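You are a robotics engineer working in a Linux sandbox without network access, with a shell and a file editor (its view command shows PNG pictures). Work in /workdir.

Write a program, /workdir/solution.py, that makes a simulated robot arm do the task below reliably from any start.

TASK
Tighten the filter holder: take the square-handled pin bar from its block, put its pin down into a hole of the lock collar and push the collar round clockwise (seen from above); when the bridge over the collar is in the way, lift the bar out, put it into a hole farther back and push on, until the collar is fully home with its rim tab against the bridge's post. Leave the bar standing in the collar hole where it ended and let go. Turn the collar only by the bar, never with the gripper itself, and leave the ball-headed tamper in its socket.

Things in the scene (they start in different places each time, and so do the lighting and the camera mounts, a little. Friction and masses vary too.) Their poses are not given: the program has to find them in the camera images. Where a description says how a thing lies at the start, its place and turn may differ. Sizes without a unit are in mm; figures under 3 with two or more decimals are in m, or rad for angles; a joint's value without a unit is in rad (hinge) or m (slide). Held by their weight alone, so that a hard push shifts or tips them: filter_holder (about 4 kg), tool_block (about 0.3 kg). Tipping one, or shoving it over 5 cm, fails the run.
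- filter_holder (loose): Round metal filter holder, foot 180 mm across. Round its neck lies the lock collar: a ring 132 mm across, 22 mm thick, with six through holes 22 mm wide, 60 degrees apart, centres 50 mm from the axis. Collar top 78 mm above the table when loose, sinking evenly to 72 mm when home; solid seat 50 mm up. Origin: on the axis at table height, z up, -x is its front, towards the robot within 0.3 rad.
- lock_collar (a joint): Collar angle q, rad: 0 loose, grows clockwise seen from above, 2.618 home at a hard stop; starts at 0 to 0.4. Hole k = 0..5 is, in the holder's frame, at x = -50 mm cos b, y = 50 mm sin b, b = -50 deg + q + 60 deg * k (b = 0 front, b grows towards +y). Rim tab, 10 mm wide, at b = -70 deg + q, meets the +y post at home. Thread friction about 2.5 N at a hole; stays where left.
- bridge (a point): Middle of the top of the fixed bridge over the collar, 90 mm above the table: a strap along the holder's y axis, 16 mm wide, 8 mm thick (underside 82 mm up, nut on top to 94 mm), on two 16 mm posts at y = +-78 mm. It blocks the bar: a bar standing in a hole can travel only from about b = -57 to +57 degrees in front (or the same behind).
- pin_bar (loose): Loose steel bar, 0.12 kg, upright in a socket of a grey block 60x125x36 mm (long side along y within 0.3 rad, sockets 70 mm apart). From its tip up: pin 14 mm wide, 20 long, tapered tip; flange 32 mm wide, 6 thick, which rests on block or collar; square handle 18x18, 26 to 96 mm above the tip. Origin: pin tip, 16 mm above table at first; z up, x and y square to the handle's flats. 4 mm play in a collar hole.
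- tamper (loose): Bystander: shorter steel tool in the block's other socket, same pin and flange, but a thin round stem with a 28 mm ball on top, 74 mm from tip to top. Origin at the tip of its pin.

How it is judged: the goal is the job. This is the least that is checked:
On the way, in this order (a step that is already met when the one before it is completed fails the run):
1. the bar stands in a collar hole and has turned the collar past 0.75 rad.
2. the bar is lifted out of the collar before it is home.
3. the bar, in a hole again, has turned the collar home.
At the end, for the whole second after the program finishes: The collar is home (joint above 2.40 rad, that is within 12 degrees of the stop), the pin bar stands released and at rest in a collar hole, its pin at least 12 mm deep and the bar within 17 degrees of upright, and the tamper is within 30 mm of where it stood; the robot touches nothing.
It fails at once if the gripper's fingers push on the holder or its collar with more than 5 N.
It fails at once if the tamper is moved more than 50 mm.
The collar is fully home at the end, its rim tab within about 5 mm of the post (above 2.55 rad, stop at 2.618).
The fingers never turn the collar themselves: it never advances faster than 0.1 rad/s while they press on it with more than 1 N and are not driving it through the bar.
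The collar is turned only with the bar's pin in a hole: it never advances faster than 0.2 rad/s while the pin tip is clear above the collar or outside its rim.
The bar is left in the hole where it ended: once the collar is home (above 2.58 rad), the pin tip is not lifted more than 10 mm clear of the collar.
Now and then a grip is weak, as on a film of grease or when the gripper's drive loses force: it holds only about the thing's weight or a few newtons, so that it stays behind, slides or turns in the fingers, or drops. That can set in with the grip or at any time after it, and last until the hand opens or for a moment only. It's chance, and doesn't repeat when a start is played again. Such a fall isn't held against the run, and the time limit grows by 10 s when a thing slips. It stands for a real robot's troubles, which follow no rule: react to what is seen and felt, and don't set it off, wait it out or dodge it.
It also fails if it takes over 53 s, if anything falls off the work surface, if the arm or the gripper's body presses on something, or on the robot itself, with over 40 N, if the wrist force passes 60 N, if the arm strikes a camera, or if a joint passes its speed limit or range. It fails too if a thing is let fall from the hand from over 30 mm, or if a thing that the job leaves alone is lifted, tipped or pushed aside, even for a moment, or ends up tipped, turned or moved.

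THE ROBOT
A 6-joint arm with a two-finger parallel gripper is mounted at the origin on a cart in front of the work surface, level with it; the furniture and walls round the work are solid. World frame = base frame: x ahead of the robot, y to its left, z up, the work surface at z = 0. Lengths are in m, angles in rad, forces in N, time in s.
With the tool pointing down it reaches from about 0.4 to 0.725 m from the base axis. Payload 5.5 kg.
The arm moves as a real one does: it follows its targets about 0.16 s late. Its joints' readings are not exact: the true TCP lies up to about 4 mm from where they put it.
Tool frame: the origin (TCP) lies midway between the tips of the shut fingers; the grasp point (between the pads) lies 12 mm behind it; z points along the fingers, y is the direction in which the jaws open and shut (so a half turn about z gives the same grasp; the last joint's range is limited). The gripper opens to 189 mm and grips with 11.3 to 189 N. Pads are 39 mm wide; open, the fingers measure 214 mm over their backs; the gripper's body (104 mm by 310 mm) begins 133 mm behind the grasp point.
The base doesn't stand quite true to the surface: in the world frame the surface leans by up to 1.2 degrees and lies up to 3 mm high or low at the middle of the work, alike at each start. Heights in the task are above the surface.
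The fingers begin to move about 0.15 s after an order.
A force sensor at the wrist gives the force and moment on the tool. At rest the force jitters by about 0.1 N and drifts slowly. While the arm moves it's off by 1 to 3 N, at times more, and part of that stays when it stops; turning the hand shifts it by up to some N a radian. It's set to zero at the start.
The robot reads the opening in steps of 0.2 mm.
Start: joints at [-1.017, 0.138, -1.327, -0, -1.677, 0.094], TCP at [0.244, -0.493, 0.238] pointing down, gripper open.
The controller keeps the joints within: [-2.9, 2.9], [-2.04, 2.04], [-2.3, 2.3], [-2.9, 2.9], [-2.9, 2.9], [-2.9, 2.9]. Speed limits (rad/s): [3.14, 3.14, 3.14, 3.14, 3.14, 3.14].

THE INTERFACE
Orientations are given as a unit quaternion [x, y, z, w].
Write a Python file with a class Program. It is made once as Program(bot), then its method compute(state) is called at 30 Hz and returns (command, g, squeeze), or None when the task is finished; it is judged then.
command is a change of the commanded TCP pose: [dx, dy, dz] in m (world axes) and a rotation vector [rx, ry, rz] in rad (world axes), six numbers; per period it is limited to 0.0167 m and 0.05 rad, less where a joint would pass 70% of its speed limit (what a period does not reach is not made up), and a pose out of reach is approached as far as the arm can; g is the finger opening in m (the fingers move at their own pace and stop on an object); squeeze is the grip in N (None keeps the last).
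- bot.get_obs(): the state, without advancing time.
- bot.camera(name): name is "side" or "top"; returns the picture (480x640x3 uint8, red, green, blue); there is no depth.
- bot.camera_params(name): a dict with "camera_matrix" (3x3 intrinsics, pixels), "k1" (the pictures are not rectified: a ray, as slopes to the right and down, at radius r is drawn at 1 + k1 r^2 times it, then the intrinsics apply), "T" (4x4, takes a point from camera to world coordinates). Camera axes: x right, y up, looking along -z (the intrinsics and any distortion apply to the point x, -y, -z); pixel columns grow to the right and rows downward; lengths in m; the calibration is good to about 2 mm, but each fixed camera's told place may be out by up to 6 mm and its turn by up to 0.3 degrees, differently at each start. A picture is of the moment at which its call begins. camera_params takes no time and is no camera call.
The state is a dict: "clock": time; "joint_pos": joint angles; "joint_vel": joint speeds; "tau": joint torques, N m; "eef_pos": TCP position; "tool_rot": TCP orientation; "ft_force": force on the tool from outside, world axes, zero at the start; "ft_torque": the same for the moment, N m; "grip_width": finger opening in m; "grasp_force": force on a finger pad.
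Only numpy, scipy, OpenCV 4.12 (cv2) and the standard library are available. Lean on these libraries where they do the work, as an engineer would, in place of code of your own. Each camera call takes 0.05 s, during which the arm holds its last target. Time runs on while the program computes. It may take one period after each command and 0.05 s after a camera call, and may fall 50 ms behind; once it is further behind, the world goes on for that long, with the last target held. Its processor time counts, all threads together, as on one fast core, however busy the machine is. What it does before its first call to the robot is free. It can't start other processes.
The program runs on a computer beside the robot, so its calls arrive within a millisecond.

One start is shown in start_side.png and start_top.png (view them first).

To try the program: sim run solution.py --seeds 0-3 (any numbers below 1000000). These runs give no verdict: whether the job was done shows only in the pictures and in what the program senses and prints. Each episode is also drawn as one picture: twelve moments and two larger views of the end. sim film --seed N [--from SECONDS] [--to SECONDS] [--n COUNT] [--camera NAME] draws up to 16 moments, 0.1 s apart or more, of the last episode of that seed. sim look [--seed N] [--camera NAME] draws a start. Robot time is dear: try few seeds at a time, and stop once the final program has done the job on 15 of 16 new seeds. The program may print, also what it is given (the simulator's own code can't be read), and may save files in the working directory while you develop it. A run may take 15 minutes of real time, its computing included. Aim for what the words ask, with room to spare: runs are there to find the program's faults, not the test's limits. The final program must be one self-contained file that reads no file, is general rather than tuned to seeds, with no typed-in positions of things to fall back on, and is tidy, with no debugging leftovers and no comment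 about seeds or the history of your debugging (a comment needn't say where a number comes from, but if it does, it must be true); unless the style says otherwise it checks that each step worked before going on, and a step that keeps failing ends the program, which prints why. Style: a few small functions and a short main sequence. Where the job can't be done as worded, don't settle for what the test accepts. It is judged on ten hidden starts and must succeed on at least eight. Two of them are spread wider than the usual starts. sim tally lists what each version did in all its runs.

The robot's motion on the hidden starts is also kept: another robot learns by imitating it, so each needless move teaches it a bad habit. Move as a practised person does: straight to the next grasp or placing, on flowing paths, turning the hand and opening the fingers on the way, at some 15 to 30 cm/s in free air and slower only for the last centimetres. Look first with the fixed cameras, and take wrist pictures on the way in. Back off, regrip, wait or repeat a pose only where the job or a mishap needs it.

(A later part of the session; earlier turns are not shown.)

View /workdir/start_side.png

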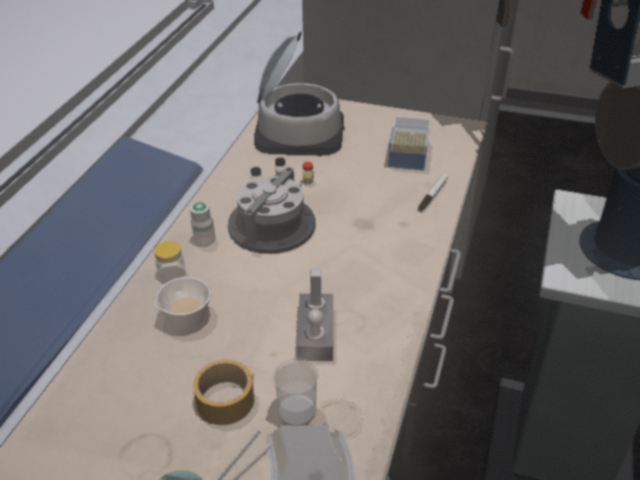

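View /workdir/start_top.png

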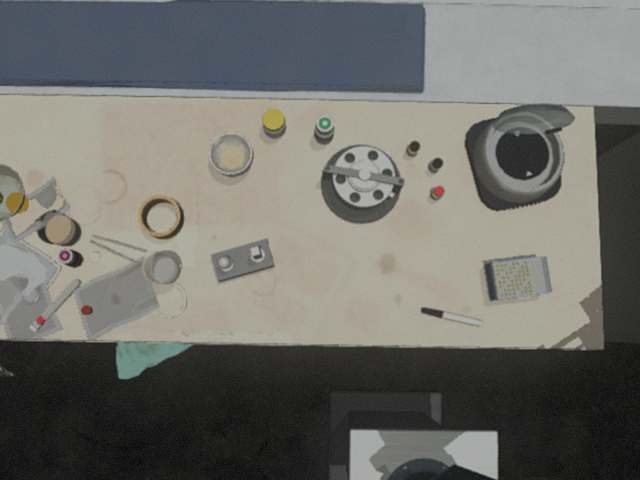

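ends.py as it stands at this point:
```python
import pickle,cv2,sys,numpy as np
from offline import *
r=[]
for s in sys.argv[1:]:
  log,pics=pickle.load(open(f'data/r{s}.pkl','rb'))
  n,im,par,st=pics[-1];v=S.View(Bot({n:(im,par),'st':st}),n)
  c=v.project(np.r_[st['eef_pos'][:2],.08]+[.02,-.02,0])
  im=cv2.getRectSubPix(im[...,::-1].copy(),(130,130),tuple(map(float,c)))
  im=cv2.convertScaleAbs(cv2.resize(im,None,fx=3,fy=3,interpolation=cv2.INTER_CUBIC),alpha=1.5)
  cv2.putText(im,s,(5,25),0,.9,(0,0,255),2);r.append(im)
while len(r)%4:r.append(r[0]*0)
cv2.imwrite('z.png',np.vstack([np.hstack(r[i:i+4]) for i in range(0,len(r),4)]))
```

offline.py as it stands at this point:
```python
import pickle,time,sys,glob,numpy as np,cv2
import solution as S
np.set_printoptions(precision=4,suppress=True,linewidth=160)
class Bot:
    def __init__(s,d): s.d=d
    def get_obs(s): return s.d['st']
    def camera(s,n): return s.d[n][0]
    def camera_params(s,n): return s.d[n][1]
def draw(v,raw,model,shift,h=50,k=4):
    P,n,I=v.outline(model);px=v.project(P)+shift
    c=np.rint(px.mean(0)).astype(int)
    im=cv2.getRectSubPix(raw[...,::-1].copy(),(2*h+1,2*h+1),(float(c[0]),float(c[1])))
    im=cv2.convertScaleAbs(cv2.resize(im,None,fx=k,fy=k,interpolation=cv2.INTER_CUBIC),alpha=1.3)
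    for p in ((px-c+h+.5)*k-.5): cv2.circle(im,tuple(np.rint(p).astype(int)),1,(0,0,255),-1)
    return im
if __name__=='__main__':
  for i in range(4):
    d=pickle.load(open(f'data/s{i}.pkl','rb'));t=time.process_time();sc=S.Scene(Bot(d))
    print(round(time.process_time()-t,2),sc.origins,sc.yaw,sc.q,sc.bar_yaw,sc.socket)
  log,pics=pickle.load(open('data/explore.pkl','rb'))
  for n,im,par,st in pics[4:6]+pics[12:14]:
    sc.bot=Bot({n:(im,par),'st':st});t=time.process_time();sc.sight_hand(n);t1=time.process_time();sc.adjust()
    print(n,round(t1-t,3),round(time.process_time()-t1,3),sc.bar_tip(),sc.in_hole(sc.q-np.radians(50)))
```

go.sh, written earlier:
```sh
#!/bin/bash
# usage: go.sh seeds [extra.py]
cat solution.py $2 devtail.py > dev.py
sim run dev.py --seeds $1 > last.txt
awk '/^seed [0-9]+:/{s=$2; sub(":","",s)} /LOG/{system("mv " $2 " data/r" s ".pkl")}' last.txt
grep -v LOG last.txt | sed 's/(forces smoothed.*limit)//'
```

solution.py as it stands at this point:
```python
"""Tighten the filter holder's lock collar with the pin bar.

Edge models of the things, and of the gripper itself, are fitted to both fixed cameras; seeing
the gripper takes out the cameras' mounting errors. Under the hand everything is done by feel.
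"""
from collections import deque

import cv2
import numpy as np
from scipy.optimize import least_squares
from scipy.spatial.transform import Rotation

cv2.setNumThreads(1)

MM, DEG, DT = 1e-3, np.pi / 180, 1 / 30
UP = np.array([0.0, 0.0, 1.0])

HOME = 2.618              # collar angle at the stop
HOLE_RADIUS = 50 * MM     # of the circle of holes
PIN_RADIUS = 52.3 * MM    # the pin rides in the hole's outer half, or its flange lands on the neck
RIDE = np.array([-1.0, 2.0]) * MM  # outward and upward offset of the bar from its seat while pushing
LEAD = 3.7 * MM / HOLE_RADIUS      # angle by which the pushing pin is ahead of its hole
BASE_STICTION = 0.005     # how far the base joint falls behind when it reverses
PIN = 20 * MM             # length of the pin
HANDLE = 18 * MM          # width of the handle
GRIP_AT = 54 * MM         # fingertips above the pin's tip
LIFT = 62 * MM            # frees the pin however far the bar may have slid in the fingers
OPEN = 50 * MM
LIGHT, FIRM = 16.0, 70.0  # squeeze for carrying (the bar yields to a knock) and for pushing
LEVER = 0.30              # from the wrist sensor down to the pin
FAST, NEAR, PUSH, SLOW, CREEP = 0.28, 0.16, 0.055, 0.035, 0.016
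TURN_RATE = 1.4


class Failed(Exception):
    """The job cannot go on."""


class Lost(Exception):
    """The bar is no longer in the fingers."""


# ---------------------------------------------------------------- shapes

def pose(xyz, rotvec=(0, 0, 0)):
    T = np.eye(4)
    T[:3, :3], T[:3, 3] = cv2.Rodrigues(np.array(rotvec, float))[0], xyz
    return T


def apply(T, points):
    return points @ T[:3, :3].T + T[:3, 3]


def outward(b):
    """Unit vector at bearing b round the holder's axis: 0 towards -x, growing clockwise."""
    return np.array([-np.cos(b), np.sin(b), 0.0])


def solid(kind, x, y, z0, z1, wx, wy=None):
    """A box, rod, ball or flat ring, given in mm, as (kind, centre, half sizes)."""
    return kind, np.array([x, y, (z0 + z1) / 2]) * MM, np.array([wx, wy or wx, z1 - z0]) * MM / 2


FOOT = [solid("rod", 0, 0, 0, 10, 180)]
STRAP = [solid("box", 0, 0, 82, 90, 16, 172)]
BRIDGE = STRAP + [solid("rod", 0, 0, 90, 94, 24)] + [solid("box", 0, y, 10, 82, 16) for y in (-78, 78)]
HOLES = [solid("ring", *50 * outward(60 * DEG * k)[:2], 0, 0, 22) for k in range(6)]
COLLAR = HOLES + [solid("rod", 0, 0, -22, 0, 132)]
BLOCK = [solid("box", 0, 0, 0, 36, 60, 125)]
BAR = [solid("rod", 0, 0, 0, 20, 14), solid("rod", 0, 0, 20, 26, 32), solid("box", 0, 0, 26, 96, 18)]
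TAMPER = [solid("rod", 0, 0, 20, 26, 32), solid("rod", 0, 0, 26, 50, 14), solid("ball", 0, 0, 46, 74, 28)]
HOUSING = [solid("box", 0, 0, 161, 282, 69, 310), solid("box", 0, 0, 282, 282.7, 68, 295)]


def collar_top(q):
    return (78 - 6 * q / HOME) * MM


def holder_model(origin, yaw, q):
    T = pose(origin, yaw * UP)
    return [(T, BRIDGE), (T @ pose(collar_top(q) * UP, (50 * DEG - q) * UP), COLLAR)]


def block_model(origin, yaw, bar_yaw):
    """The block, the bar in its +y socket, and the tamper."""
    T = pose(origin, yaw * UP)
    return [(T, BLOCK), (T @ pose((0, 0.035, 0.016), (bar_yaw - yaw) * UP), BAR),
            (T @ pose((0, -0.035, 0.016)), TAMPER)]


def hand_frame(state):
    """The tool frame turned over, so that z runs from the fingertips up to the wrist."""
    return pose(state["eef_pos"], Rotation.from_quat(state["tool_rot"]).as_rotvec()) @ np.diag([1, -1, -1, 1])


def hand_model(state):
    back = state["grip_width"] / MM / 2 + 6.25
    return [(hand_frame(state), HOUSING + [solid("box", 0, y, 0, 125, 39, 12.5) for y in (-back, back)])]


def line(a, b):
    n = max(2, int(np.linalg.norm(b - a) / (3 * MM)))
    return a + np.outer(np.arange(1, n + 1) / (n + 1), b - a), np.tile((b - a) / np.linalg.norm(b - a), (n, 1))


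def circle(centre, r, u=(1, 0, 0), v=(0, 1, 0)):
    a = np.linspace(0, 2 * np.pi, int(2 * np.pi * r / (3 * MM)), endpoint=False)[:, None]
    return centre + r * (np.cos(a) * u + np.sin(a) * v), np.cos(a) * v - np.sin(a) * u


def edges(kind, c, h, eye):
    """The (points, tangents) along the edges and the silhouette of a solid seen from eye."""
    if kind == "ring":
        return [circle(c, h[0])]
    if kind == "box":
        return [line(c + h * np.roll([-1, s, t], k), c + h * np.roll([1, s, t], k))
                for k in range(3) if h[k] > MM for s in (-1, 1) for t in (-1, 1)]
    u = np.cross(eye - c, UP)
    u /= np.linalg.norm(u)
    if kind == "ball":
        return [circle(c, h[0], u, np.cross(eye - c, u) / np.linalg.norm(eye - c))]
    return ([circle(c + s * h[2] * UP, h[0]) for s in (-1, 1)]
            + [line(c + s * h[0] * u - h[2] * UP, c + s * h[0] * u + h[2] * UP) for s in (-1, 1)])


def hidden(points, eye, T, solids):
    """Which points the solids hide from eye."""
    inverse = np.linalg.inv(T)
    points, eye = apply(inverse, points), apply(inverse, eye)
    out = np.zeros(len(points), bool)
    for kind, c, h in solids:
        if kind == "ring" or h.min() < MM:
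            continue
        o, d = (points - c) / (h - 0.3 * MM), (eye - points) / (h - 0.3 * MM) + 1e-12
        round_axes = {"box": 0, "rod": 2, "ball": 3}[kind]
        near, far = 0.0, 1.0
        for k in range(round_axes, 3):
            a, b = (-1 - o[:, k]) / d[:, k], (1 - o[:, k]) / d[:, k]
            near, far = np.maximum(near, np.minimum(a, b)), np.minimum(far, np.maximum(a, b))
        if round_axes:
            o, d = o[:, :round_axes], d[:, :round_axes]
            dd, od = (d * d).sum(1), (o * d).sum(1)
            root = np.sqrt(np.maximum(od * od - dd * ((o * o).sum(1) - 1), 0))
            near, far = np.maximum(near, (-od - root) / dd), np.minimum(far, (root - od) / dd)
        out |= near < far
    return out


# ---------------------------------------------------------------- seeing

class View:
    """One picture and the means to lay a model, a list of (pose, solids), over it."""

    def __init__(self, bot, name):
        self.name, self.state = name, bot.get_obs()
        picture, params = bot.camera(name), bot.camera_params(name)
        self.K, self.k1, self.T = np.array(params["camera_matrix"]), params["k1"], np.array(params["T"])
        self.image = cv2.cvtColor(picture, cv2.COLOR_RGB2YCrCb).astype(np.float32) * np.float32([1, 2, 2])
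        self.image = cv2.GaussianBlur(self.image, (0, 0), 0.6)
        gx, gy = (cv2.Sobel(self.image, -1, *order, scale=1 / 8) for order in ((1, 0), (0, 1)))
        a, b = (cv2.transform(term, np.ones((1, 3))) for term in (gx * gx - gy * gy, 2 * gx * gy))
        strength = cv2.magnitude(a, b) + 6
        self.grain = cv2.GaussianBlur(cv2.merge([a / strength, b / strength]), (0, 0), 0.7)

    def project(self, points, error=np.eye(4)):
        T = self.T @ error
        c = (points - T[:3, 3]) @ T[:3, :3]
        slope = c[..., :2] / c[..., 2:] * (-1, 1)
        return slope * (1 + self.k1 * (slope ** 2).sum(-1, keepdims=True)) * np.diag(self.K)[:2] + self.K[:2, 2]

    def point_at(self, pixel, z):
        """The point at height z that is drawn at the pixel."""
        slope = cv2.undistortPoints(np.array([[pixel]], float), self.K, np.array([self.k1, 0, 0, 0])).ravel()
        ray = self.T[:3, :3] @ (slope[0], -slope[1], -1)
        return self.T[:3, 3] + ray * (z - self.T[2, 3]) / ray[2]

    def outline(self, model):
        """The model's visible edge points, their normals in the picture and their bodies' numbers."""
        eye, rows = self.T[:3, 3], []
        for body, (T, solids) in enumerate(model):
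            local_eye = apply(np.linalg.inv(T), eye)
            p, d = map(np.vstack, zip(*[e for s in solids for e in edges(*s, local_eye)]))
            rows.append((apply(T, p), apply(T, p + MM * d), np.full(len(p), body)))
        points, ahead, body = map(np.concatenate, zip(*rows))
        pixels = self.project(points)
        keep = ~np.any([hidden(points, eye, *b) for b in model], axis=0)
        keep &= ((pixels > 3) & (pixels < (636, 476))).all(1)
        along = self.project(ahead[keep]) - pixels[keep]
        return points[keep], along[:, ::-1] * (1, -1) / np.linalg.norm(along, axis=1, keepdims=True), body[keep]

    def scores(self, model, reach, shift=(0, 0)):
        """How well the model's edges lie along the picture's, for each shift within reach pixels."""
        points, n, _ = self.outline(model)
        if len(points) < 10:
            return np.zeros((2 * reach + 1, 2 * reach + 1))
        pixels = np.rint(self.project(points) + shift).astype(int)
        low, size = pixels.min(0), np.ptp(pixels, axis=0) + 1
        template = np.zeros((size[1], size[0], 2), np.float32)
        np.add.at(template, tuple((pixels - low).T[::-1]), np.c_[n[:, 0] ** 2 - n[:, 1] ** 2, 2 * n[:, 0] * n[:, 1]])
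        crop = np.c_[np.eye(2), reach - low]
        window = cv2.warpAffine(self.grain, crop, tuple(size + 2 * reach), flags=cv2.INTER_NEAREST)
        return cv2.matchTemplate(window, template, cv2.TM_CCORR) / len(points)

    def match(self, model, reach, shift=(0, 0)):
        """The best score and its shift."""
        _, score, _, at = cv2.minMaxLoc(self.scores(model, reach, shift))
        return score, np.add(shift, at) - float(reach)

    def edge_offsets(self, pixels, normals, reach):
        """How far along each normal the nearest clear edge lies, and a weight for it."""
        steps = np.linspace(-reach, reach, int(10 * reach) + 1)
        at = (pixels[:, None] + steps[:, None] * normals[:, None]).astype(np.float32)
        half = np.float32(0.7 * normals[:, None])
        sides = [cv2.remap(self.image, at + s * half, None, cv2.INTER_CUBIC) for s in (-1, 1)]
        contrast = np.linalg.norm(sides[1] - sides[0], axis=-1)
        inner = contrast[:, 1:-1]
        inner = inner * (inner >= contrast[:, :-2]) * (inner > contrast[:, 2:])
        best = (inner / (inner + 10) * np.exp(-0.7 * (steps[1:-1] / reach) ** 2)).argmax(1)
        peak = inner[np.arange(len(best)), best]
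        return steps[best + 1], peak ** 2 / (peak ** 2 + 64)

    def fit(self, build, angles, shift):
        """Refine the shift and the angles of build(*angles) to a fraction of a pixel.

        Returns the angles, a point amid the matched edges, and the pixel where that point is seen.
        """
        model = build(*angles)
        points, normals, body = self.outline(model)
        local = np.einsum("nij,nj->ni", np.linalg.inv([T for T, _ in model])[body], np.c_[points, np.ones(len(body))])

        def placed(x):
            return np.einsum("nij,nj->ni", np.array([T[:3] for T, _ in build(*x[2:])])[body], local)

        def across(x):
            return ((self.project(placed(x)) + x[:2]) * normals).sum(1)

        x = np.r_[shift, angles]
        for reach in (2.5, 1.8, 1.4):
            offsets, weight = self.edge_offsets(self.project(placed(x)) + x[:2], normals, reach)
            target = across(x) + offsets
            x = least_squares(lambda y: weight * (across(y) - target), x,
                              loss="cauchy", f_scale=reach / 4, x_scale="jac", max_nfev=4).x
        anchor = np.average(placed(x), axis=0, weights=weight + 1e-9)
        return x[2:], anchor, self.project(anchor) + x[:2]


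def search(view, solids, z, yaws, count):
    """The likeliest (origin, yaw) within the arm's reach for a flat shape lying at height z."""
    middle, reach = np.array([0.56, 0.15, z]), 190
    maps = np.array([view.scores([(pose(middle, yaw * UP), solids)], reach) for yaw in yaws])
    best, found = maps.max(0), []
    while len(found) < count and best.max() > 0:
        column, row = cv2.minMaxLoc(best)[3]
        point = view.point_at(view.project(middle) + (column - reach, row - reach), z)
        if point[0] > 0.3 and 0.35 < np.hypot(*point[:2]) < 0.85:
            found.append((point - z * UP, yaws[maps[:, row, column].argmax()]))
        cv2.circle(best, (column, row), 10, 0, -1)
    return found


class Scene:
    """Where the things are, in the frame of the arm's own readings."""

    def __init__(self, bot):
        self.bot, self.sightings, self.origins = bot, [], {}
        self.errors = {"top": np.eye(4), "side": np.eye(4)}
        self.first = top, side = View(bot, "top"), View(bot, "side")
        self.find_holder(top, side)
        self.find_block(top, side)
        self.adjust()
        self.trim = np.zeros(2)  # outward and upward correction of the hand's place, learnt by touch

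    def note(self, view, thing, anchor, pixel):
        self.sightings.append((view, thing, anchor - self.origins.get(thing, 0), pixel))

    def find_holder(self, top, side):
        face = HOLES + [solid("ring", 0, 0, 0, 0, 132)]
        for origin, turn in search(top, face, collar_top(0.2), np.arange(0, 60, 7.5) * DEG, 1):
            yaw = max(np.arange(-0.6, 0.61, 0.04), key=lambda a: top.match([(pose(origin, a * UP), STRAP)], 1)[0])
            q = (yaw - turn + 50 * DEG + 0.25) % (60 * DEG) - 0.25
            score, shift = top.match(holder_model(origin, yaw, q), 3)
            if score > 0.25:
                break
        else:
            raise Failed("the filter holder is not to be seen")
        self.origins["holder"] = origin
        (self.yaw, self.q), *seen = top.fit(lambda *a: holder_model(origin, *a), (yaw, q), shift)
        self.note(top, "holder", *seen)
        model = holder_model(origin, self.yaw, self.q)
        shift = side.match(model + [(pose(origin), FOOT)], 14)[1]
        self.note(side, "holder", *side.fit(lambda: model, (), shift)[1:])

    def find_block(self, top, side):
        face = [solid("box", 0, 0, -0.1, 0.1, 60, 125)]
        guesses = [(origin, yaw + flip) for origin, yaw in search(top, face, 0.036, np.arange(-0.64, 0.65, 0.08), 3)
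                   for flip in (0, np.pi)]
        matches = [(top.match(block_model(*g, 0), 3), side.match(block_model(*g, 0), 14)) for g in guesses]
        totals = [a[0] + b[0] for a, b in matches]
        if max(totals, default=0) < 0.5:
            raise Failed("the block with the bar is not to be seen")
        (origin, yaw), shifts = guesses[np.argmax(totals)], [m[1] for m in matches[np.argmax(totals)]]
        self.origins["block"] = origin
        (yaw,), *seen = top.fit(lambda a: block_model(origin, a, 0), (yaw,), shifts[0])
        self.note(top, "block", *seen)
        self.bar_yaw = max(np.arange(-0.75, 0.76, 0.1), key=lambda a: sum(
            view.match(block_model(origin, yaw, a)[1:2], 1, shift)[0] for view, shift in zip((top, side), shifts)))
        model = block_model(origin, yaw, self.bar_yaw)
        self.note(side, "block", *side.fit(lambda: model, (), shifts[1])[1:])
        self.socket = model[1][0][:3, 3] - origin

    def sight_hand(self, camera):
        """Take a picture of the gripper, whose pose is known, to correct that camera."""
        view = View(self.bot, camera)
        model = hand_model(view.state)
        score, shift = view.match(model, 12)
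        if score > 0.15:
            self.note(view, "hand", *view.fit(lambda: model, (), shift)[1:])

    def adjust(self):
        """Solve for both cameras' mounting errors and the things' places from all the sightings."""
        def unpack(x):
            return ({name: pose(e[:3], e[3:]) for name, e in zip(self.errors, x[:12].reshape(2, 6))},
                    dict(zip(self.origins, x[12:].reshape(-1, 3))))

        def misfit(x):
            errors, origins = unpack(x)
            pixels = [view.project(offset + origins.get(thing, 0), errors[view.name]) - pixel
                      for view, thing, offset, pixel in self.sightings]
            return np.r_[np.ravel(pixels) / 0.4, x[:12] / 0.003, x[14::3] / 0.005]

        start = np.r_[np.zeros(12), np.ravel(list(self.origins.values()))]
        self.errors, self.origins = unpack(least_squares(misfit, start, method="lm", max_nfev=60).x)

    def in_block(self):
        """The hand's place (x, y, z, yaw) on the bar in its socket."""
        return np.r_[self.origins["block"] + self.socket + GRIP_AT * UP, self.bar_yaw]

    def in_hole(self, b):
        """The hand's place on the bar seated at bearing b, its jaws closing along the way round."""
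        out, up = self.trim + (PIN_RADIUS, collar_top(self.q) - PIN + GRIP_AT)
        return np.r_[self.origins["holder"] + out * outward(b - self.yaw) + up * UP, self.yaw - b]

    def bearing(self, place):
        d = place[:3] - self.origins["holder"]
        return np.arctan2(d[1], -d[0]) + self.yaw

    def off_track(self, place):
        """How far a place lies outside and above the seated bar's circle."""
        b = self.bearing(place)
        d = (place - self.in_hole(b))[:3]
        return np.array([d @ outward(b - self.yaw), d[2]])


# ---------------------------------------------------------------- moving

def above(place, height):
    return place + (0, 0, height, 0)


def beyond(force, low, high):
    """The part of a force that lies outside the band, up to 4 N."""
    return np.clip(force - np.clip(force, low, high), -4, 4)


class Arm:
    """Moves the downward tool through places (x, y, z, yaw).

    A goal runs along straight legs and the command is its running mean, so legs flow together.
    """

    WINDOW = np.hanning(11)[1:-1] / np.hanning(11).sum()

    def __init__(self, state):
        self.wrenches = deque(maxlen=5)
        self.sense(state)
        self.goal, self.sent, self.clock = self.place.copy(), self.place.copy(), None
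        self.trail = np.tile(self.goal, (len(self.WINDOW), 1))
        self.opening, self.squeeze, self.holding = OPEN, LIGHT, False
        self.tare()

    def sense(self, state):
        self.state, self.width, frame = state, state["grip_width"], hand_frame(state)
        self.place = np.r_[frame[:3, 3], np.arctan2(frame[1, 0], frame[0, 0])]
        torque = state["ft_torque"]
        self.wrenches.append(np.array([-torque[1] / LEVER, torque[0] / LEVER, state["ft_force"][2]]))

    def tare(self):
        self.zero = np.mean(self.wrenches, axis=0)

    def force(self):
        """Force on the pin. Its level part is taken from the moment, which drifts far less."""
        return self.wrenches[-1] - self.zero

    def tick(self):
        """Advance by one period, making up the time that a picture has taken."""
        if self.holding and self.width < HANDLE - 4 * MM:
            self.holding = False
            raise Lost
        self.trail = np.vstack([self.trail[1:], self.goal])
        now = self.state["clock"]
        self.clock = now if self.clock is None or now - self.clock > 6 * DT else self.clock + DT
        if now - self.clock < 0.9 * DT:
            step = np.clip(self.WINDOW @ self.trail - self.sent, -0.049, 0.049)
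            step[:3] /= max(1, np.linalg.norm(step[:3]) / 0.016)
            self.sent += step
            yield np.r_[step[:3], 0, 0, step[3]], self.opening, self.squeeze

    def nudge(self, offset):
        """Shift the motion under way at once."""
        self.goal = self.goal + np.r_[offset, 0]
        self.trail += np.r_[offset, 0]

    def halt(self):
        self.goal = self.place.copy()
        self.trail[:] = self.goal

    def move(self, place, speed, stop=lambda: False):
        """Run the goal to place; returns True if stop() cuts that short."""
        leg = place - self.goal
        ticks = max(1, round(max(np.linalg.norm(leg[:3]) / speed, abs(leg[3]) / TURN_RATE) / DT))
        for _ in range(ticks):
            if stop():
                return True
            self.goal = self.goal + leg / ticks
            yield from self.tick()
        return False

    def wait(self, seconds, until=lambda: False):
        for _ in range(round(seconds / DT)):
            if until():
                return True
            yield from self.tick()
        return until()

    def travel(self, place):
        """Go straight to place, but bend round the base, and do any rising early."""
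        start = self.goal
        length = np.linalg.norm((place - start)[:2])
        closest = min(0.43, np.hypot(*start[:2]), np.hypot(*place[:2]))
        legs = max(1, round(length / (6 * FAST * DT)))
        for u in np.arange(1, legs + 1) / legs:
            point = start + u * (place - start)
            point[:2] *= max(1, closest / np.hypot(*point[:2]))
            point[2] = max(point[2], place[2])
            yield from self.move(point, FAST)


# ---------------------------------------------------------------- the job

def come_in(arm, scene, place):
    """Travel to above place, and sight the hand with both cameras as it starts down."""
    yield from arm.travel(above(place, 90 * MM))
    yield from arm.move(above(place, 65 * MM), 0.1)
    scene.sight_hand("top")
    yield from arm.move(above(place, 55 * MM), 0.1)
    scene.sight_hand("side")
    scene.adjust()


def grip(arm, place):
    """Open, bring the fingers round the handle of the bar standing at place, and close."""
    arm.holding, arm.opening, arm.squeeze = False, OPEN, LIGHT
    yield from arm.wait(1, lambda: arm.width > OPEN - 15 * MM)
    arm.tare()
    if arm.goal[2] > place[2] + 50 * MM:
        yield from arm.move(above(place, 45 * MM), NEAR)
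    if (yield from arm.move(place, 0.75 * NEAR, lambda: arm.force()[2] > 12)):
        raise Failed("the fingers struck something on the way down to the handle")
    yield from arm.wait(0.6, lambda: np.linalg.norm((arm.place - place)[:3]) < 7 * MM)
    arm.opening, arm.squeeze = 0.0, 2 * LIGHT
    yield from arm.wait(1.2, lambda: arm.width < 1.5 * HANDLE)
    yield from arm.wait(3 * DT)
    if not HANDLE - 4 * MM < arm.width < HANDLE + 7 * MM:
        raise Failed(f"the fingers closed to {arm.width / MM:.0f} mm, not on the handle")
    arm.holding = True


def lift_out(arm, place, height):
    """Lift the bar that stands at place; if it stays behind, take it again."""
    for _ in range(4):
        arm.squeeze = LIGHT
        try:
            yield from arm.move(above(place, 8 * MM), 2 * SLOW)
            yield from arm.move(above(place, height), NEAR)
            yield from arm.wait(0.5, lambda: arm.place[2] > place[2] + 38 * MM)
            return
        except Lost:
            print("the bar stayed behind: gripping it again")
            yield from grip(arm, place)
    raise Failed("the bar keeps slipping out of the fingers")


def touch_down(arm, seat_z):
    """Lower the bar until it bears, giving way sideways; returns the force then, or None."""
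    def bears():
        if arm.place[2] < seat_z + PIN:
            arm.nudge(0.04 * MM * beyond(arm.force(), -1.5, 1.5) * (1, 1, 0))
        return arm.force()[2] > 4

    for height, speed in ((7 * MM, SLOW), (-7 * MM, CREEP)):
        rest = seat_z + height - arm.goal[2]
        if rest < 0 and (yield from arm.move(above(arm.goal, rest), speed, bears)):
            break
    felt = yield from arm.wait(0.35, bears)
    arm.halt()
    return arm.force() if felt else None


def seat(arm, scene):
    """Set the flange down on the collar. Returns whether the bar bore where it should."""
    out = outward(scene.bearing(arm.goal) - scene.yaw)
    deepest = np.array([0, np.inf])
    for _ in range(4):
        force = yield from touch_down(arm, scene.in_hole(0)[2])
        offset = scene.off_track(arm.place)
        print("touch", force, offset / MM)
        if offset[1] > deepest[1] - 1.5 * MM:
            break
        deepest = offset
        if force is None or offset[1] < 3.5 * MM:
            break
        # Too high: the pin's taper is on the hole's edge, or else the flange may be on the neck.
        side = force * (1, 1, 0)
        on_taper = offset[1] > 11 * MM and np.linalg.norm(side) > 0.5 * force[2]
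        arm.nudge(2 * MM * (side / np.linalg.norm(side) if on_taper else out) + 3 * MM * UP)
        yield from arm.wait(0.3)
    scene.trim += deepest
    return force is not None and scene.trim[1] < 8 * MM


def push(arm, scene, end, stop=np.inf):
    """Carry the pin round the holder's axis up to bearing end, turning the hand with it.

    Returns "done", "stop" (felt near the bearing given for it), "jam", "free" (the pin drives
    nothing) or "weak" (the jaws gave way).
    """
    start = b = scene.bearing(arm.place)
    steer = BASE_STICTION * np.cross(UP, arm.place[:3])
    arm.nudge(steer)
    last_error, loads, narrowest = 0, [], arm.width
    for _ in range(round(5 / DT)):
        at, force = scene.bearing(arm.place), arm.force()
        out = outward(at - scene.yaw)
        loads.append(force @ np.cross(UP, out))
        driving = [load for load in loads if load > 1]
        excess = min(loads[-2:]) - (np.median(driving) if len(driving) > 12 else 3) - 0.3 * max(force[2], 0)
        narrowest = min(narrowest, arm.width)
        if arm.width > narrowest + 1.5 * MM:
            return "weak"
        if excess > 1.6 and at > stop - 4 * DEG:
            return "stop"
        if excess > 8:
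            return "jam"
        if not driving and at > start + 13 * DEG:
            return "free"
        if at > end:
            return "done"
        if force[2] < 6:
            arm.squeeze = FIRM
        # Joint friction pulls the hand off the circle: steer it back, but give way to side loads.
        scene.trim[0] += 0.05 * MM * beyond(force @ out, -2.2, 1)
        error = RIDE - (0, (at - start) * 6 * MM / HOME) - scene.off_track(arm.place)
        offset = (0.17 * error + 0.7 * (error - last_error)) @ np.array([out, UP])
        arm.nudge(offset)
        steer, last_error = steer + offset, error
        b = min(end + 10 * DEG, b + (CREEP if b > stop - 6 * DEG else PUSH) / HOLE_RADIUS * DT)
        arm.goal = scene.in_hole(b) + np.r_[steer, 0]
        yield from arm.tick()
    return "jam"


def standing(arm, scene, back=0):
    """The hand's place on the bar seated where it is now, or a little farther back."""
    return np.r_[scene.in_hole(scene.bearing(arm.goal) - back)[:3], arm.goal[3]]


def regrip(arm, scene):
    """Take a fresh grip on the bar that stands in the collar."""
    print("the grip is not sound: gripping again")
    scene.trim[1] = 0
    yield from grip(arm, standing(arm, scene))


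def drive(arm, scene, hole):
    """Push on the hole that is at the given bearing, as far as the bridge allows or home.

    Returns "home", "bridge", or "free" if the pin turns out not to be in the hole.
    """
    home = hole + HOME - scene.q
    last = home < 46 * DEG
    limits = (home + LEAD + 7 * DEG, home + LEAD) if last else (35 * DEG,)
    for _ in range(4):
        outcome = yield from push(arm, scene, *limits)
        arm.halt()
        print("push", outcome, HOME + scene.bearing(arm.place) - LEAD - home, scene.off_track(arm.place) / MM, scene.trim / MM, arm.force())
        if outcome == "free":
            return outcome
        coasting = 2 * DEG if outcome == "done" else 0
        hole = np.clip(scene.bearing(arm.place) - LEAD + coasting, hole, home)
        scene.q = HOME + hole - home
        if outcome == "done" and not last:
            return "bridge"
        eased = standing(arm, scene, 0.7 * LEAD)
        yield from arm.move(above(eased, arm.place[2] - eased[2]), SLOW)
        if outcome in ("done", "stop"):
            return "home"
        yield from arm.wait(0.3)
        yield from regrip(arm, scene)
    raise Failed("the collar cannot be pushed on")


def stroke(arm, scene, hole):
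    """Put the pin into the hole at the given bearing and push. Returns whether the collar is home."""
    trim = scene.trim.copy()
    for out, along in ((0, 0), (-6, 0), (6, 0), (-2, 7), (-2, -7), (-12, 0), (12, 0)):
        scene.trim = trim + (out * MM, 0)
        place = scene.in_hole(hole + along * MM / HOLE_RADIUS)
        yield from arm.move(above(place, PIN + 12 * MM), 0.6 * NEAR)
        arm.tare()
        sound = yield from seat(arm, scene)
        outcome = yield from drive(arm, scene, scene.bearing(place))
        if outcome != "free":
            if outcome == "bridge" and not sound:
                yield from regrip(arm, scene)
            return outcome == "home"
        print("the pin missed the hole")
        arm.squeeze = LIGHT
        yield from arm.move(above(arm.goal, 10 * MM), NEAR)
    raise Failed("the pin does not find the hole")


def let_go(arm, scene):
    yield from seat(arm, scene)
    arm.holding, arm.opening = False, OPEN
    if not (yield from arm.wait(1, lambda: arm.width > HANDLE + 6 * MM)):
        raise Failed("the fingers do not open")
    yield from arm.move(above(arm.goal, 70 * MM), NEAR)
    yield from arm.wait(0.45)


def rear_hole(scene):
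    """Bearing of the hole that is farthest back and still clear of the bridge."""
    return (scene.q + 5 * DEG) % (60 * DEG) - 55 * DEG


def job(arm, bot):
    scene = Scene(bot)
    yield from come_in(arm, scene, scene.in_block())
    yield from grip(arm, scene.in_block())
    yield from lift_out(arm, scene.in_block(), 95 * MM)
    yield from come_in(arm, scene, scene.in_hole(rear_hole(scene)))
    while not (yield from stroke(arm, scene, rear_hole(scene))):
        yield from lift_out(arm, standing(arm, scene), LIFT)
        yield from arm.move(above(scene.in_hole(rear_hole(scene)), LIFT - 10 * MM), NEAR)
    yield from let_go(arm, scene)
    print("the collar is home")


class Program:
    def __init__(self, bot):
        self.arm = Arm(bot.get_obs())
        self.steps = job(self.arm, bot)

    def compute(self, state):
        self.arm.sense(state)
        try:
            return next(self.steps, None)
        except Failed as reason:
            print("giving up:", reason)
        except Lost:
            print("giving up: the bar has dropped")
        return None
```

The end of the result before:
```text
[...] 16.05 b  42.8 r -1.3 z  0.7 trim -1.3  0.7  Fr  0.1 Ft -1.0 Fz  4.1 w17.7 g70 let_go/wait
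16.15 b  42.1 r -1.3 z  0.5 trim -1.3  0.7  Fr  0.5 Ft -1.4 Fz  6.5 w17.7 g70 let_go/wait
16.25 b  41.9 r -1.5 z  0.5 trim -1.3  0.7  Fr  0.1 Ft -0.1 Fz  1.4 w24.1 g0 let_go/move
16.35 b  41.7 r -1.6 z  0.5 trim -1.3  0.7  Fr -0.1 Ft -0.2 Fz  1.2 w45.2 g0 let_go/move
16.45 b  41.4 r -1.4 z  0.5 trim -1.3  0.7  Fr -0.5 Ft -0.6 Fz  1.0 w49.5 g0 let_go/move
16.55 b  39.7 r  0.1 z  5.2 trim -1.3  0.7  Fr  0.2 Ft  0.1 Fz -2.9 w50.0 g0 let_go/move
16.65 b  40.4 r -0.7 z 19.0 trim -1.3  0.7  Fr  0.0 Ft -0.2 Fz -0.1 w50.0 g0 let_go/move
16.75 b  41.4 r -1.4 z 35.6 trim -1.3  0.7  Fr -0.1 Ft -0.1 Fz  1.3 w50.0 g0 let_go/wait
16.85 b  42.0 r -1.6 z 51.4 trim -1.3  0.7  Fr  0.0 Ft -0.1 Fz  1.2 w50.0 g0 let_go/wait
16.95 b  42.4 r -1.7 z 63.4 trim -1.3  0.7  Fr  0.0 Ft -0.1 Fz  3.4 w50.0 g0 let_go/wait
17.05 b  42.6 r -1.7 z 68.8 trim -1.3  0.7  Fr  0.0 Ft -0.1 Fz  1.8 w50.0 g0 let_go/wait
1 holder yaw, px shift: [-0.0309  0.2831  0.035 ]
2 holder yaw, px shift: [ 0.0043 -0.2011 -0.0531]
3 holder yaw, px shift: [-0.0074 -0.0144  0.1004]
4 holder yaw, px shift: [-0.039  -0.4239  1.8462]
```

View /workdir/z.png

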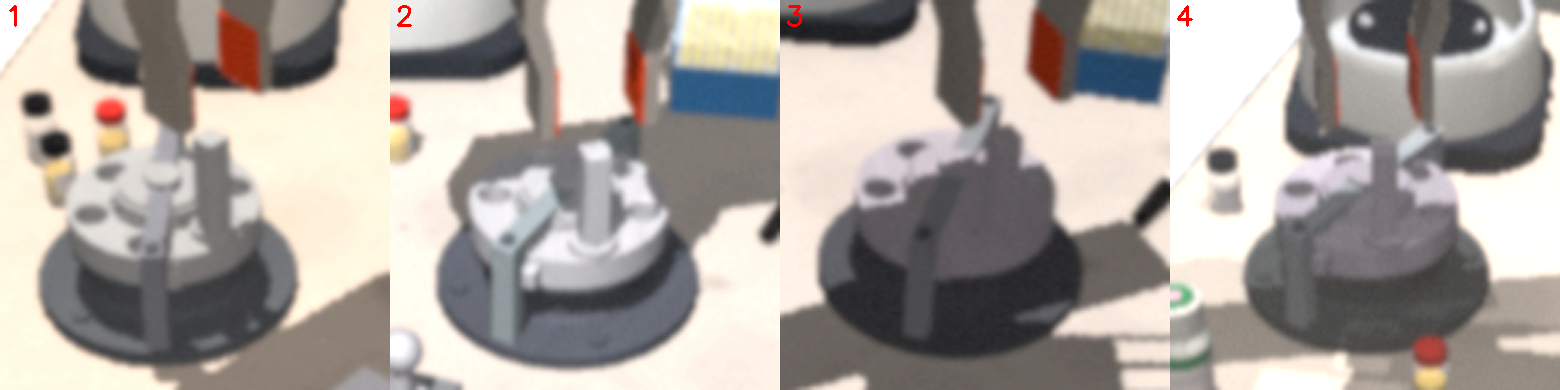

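```bash
cd /workdir; cat > ed.py <<'E'
s=open('/workdir/solution.py').read()
def rep(a,b):
    global s
    assert s.count(a)==1,(s.count(a),a)
    s=s.replace(a,b)
def between(a,b,new):
    global s
    i=s.index(a);j=s.index(b,i);s=s[:i]+new+s[j:]
def save(): open('/workdir/solution.py','w').write(s)
E
python3 - <<'E'
from ed import *
rep('PIN_RADIUS = 52.3','PIN_RADIUS = 52.7')
rep('np.array([-1.0, 2.0])','np.array([-1.3, 2.0])')
rep('last_error, loads, narrowest = 0, [], arm.width','ride, last_error, loads, narrowest = RIDE.copy(), 0, [], arm.width')
rep('''        if force[2] < 6:
            arm.squeeze = FIRM
        # Joint friction pulls the hand off the circle: steer it back, but give way to side loads.
        scene.trim[0] += 0.05 * MM * beyond(force @ out, -2.2, 1)
        error = RIDE -''','''        if force[2] < 6:
            arm.squeeze = FIRM
            ride[0] += 0.05 * MM * beyond(force @ out, -2.5, 1)
        # Joint friction pulls the hand off its circle: steer it back.
        error = ride -''')
save()
E
./go.sh 5-10; python3 ends.py 5 6 7 8 9 10
```

View /workdir/z.png

```text
seed 5: ran (18.53 s, 0.67 s of it while the program computed)
  peaks : {'wrist_N': 15.93, 'joint_speed': 0.48}
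  printed:
    touch [-3.81 -1.98  6.2 ] [0.38 0.68]
    push done 1.4232384655520753 [-0.6  -0.57] [0.38 0.68] [ 0.36 -5.07 -0.76]
    touch [-2.76 -0.75  4.02] [0.2  0.13]
    push stop 2.606110218392663 [-0.86 -0.79] [0.58 0.81] [-2.74 -7.16  0.23]
    touch [0.93 0.61 4.03] [-0.34  0.84]
    the collar is home
seed 6: ran (18.34 s, 0.57 s of it while the program computed)
  peaks : {'wrist_N': 12.8, 'joint_speed': 0.5}
  printed:
    touch [-0.85 -0.66  5.39] [-0.15 -1.45]
    push done 1.4235846471339344 [-1.63 -1.17] [-0.15 -1.45] [-1.31 -3.57 -1.61]
    touch [-0.89 -0.01  4.47] [-0.01  0.16]
    push stop 2.6309259707096486 [-1.2  -0.73] [-0.16 -1.29] [-5.91 -6.18  0.93]
    touch [0.96 1.36 5.08] [-0.72  0.9 ]
    the collar is home
seed 7: ran (16.67 s, 0.6 s of it while the program computed)
  peaks : {'wrist_N': 18.06, 'joint_speed': 0.48}
  printed:
    touch [-2.73 -0.58  6.13] [ 0.06 -0.25]
    push done 1.4389927062169603 [-2.66 -0.35] [ 0.06 -0.25] [-0.22 -5.6  -2.28]
    touch [-1.7   1.61  8.8 ] [-0.04 -0.22]
    push stop 2.589717714182438 [-3.07 -0.71] [ 0.01 -0.48] [-3.66 -8.19  0.81]
    touch [-0.69 -6.69  4.92] [-3.06  1.3 ]
    the collar is home
seed 8: ran (17.64 s, 0.68 s of it while the program computed)
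  peaks : {'wrist_N': 14.86, 'joint_speed': 0.59}
  printed:
    touch [-2.02 -1.16  6.99] [ 0.05 -1.82]
    push done 1.4292361583236035 [-2.32 -1.36] [ 0.05 -1.82] [-0.1  -3.48  0.01]
    touch [-1.65 -0.66  8.64] [ 0.03 -0.21]
    push stop 2.6345840521498802 [-1.59 -0.94] [ 0.08 -2.03] [-3.45 -8.66  2.75]
    touch [-1.78 -3.24  5.79] [-1.55  1.31]
    the collar is home
seed 9: ran (19.08 s, 0.58 s of it while the program computed)
  peaks : {'wrist_N': 14.61, 'joint_speed': 0.48}
  printed:
    touch [-1.26 -1.06  5.37] [ 0.04 -1.4 ]
    push done 1.4187733820067847 [-2.28 -1.35] [ 0.04 -1.4 ] [-0.12 -3.18  1.43]
    touch [-1.3  -0.91  7.29] [ 0.03 -0.28]
    push stop 2.638147730874574 [-1.62 -0.91] [ 0.07 -1.68] [-3.75 -7.06  1.07]
    touch [-2.51 -4.24  4.78] [-1.49  1.25]
    the collar is home
seed 10: ran (17.22 s, 0.56 s of it while the program computed)
  peaks : {'wrist_N': 16.57, 'joint_speed': 0.47}
  printed:
    touch [-1.09 -0.46  4.82] [ 0.07 -0.89]
    push done 1.428443009447516 [-2.31 -0.37] [ 0.07 -0.89] [-0.5  -4.73 -0.36]
    touch [-1.42 -0.26  6.5 ] [ 0.02 -0.27]
    push stop 2.607123281519227 [-2.45 -0.71] [ 0.08 -1.16] [-3.43 -7.16 -0.1 ]
    touch [-3.27 -6.89  4.16] [-2.59  1.7 ]
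    the collar is home
seed 5 drawn, picture: /workdir/pics/film_21_5.png
seed 6 drawn, picture: /workdir/pics/film_21_6.png
seed 7 drawn, picture: /workdir/pics/film_21_7.png
seed 8 drawn, picture: /workdir/pics/film_21_8.png
seed 9 drawn, picture: /workdir/pics/film_21_9.png
seed 10 drawn, picture: /workdir/pics/film_21_10.png
6 run
```

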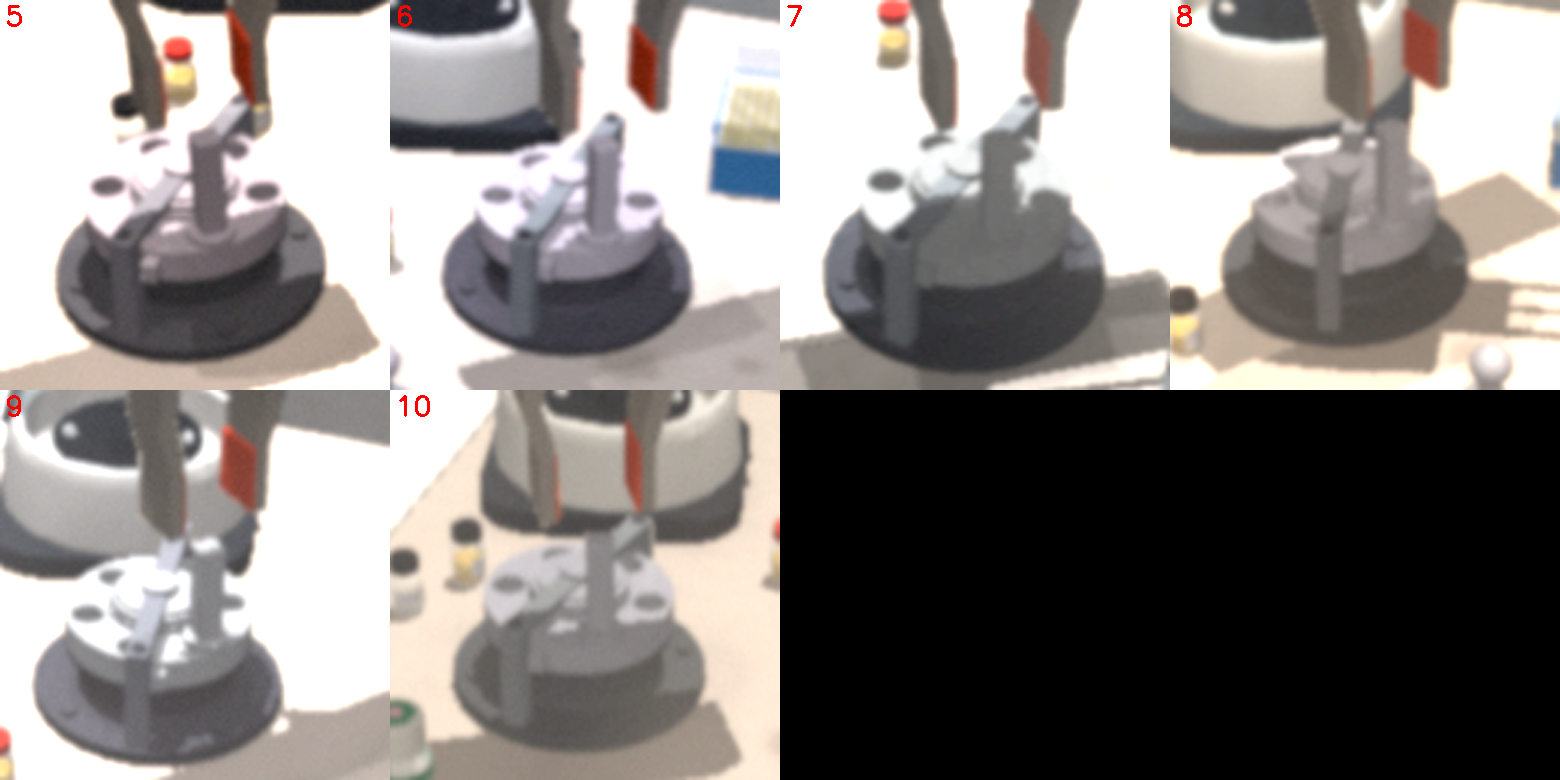

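```bash
cd /workdir; cat > scan.py <<'E'
from offline import *
for s in sys.argv[1:]:
  log,pics=pickle.load(open(f'data/r{s}.pkl','rb'))
  d={n:(im,par) for n,im,par,st in pics[:2]};d['st']=pics[0][3];sc=S.Scene(Bot(d))
  o0={k:v.copy() for k,v in sc.origins.items()}
  sco=[]
  for n,im,par,st in pics[2:6]:
    sc.bot=Bot({n:(im,par),'st':st});v=S.View(sc.bot,n);sco.append(v.match(S.hand_model(st),12)[0]);sc.sight_hand(n)
  sc.adjust()
  res=[np.linalg.norm(v.project(o+sc.origins.get(t,0),sc.errors[v.name])-p) for v,t,o,p in sc.sightings]
  dips=[(round(l['clock'],2),round(l['grasp_force'])) for a,l in zip(log,log[1:]) if l['g']==0 and a['grasp_force']>5 and l['grasp_force']<.8*min(a['grasp_force'],16) ]
  w=[l['grip_width'] for l in log if 'lift_out' in l['where']]
  print(s,sc.origins['holder'].round(3),sc.origins['block'].round(3),np.round([sc.yaw,sc.q,sc.bar_yaw],2),'corr',((sc.origins['holder']-o0['holder'])*1e3).round(1),'hand',np.round(sco,2),'res',np.round(res,1),'w%.1f %.1f'%(w[0]*1e3,w[12]*1e3),dips)
E
python3 scan.py 0 1 2 3 4 5 6 7 8 9 10; python3 -c "
import cv2,pickle,numpy as np
r=[]
for i in (9,8):
    _,p=pickle.load(open(f'data/r{i}.pkl','rb'));r.append(np.hstack([p[0][1],p[1][1]])[...,::-1])
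    r.append(np.hstack([p[4][1],p[5][1]])[...,::-1])
cv2.imwrite('z.png',np.vstack(r[:3]))"
```

View /workdir/z.png

```text
0 [ 0.685  0.151 -0.006] [ 0.575  0.389 -0.   ] [-0.31  0.21 -0.25] corr [-0.5 -5.4 -0.6] hand [0.46 0.6  0.44 0.64] res [0.2 0.2 0.1 0.1 0.1 0.2 0.2 0.1] w17.9 17.9 []
1 [ 0.668  0.116 -0.005] [ 0.499  0.275 -0.003] [ 0.27  0.17 -0.25] corr [ 4.4 -7.5 -4.6] hand [0.53 0.66 0.36 0.57] res [0.1 0.2 0.1 0.1 0.4 0.1 0.3 0.2] w18.2 18.5 []
2 [ 0.529  0.086 -0.007] [ 0.587  0.305 -0.002] [-0.25  0.27 -0.05] corr [-6.  -6.5 -2.7] hand [0.37 0.66 0.36 0.84] res [0.2 0.2 0.  0.  0.  0.2 0.3 0.1] w18.0 18.2 []
3 [ 0.515  0.097 -0.008] [ 0.426  0.421 -0.002] [0.05 0.26 0.05] corr [ 0.   1.3 -6.2] hand [0.53 0.63 0.3  0.56] res [0.1 0.1 0.1 0.  0.3 0.5 0.3 0.7] w17.9 17.9 []
4 [ 0.701  0.025 -0.007] [ 0.521  0.319 -0.004] [-0.26  0.37  0.05] corr [ 5.6 -8.  -3.5] hand [0.42 0.65 0.41 0.68] res [0.2 0.2 0.1 0.1 0.2 0.4 0.  0.3] w20.2 20.2 []
5 [ 0.675  0.184 -0.006] [ 0.509  0.413 -0.002] [-0.14  0.19 -0.65] corr [ 2.5 -3.1 -3.8] hand [0.71 0.65 0.51 0.76] res [0.2 0.2 0.  0.  0.3 0.4 0.3 0.3] w17.9 17.9 []
6 [ 0.579 -0.    -0.009] [ 0.648  0.254 -0.004] [-0.08  0.08  0.05] corr [-0.4 -3.2 -5.8] hand [0.35 0.65 0.29 0.63] res [0.2 0.2 0.1 0.1 0.4 0.1 0.3 0.2] w19.6 19.7 []
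7 [ 0.558  0.206 -0.005] [ 0.382  0.248 -0.005] [-0.16  0.32  0.05] corr [-0.3 -3.7 -3.9] hand [0.52 0.64 0.38 0.65] res [0.1 0.1 0.2 0.2 0.4 0.2 0.2 0.4] w17.9 17.9 []
8 [ 0.628  0.008 -0.007] [ 0.495  0.208 -0.004] [ 0.17  0.24 -0.55] corr [ 2.4  0.8 -6.9] hand [0.51 0.63 0.32 0.53] res [0.1 0.1 0.1 0.1 0.2 0.5 0.  0.3] w17.9 17.9 []
9 [ 0.647 -0.006 -0.007] [ 0.501  0.387 -0.002] [0.17 0.29 0.35] corr [-4.1 -8.6 -0.7] hand [0.44 0.7  0.32 0.48] res [0.1 0.1 0.1 0.1 0.2 0.6 0.1 0.6] w20.4 20.7 []
10 [ 0.679  0.054 -0.007] [ 0.624  0.312 -0.003] [-0.22  0.29  0.15] corr [-0.  -7.1 -3.1] hand [0.35 0.63 0.39 0.69] res [0.1 0.1 0.2 0.2 0.3 0.1 0.1 0.1] w19.7 19.9 []
```

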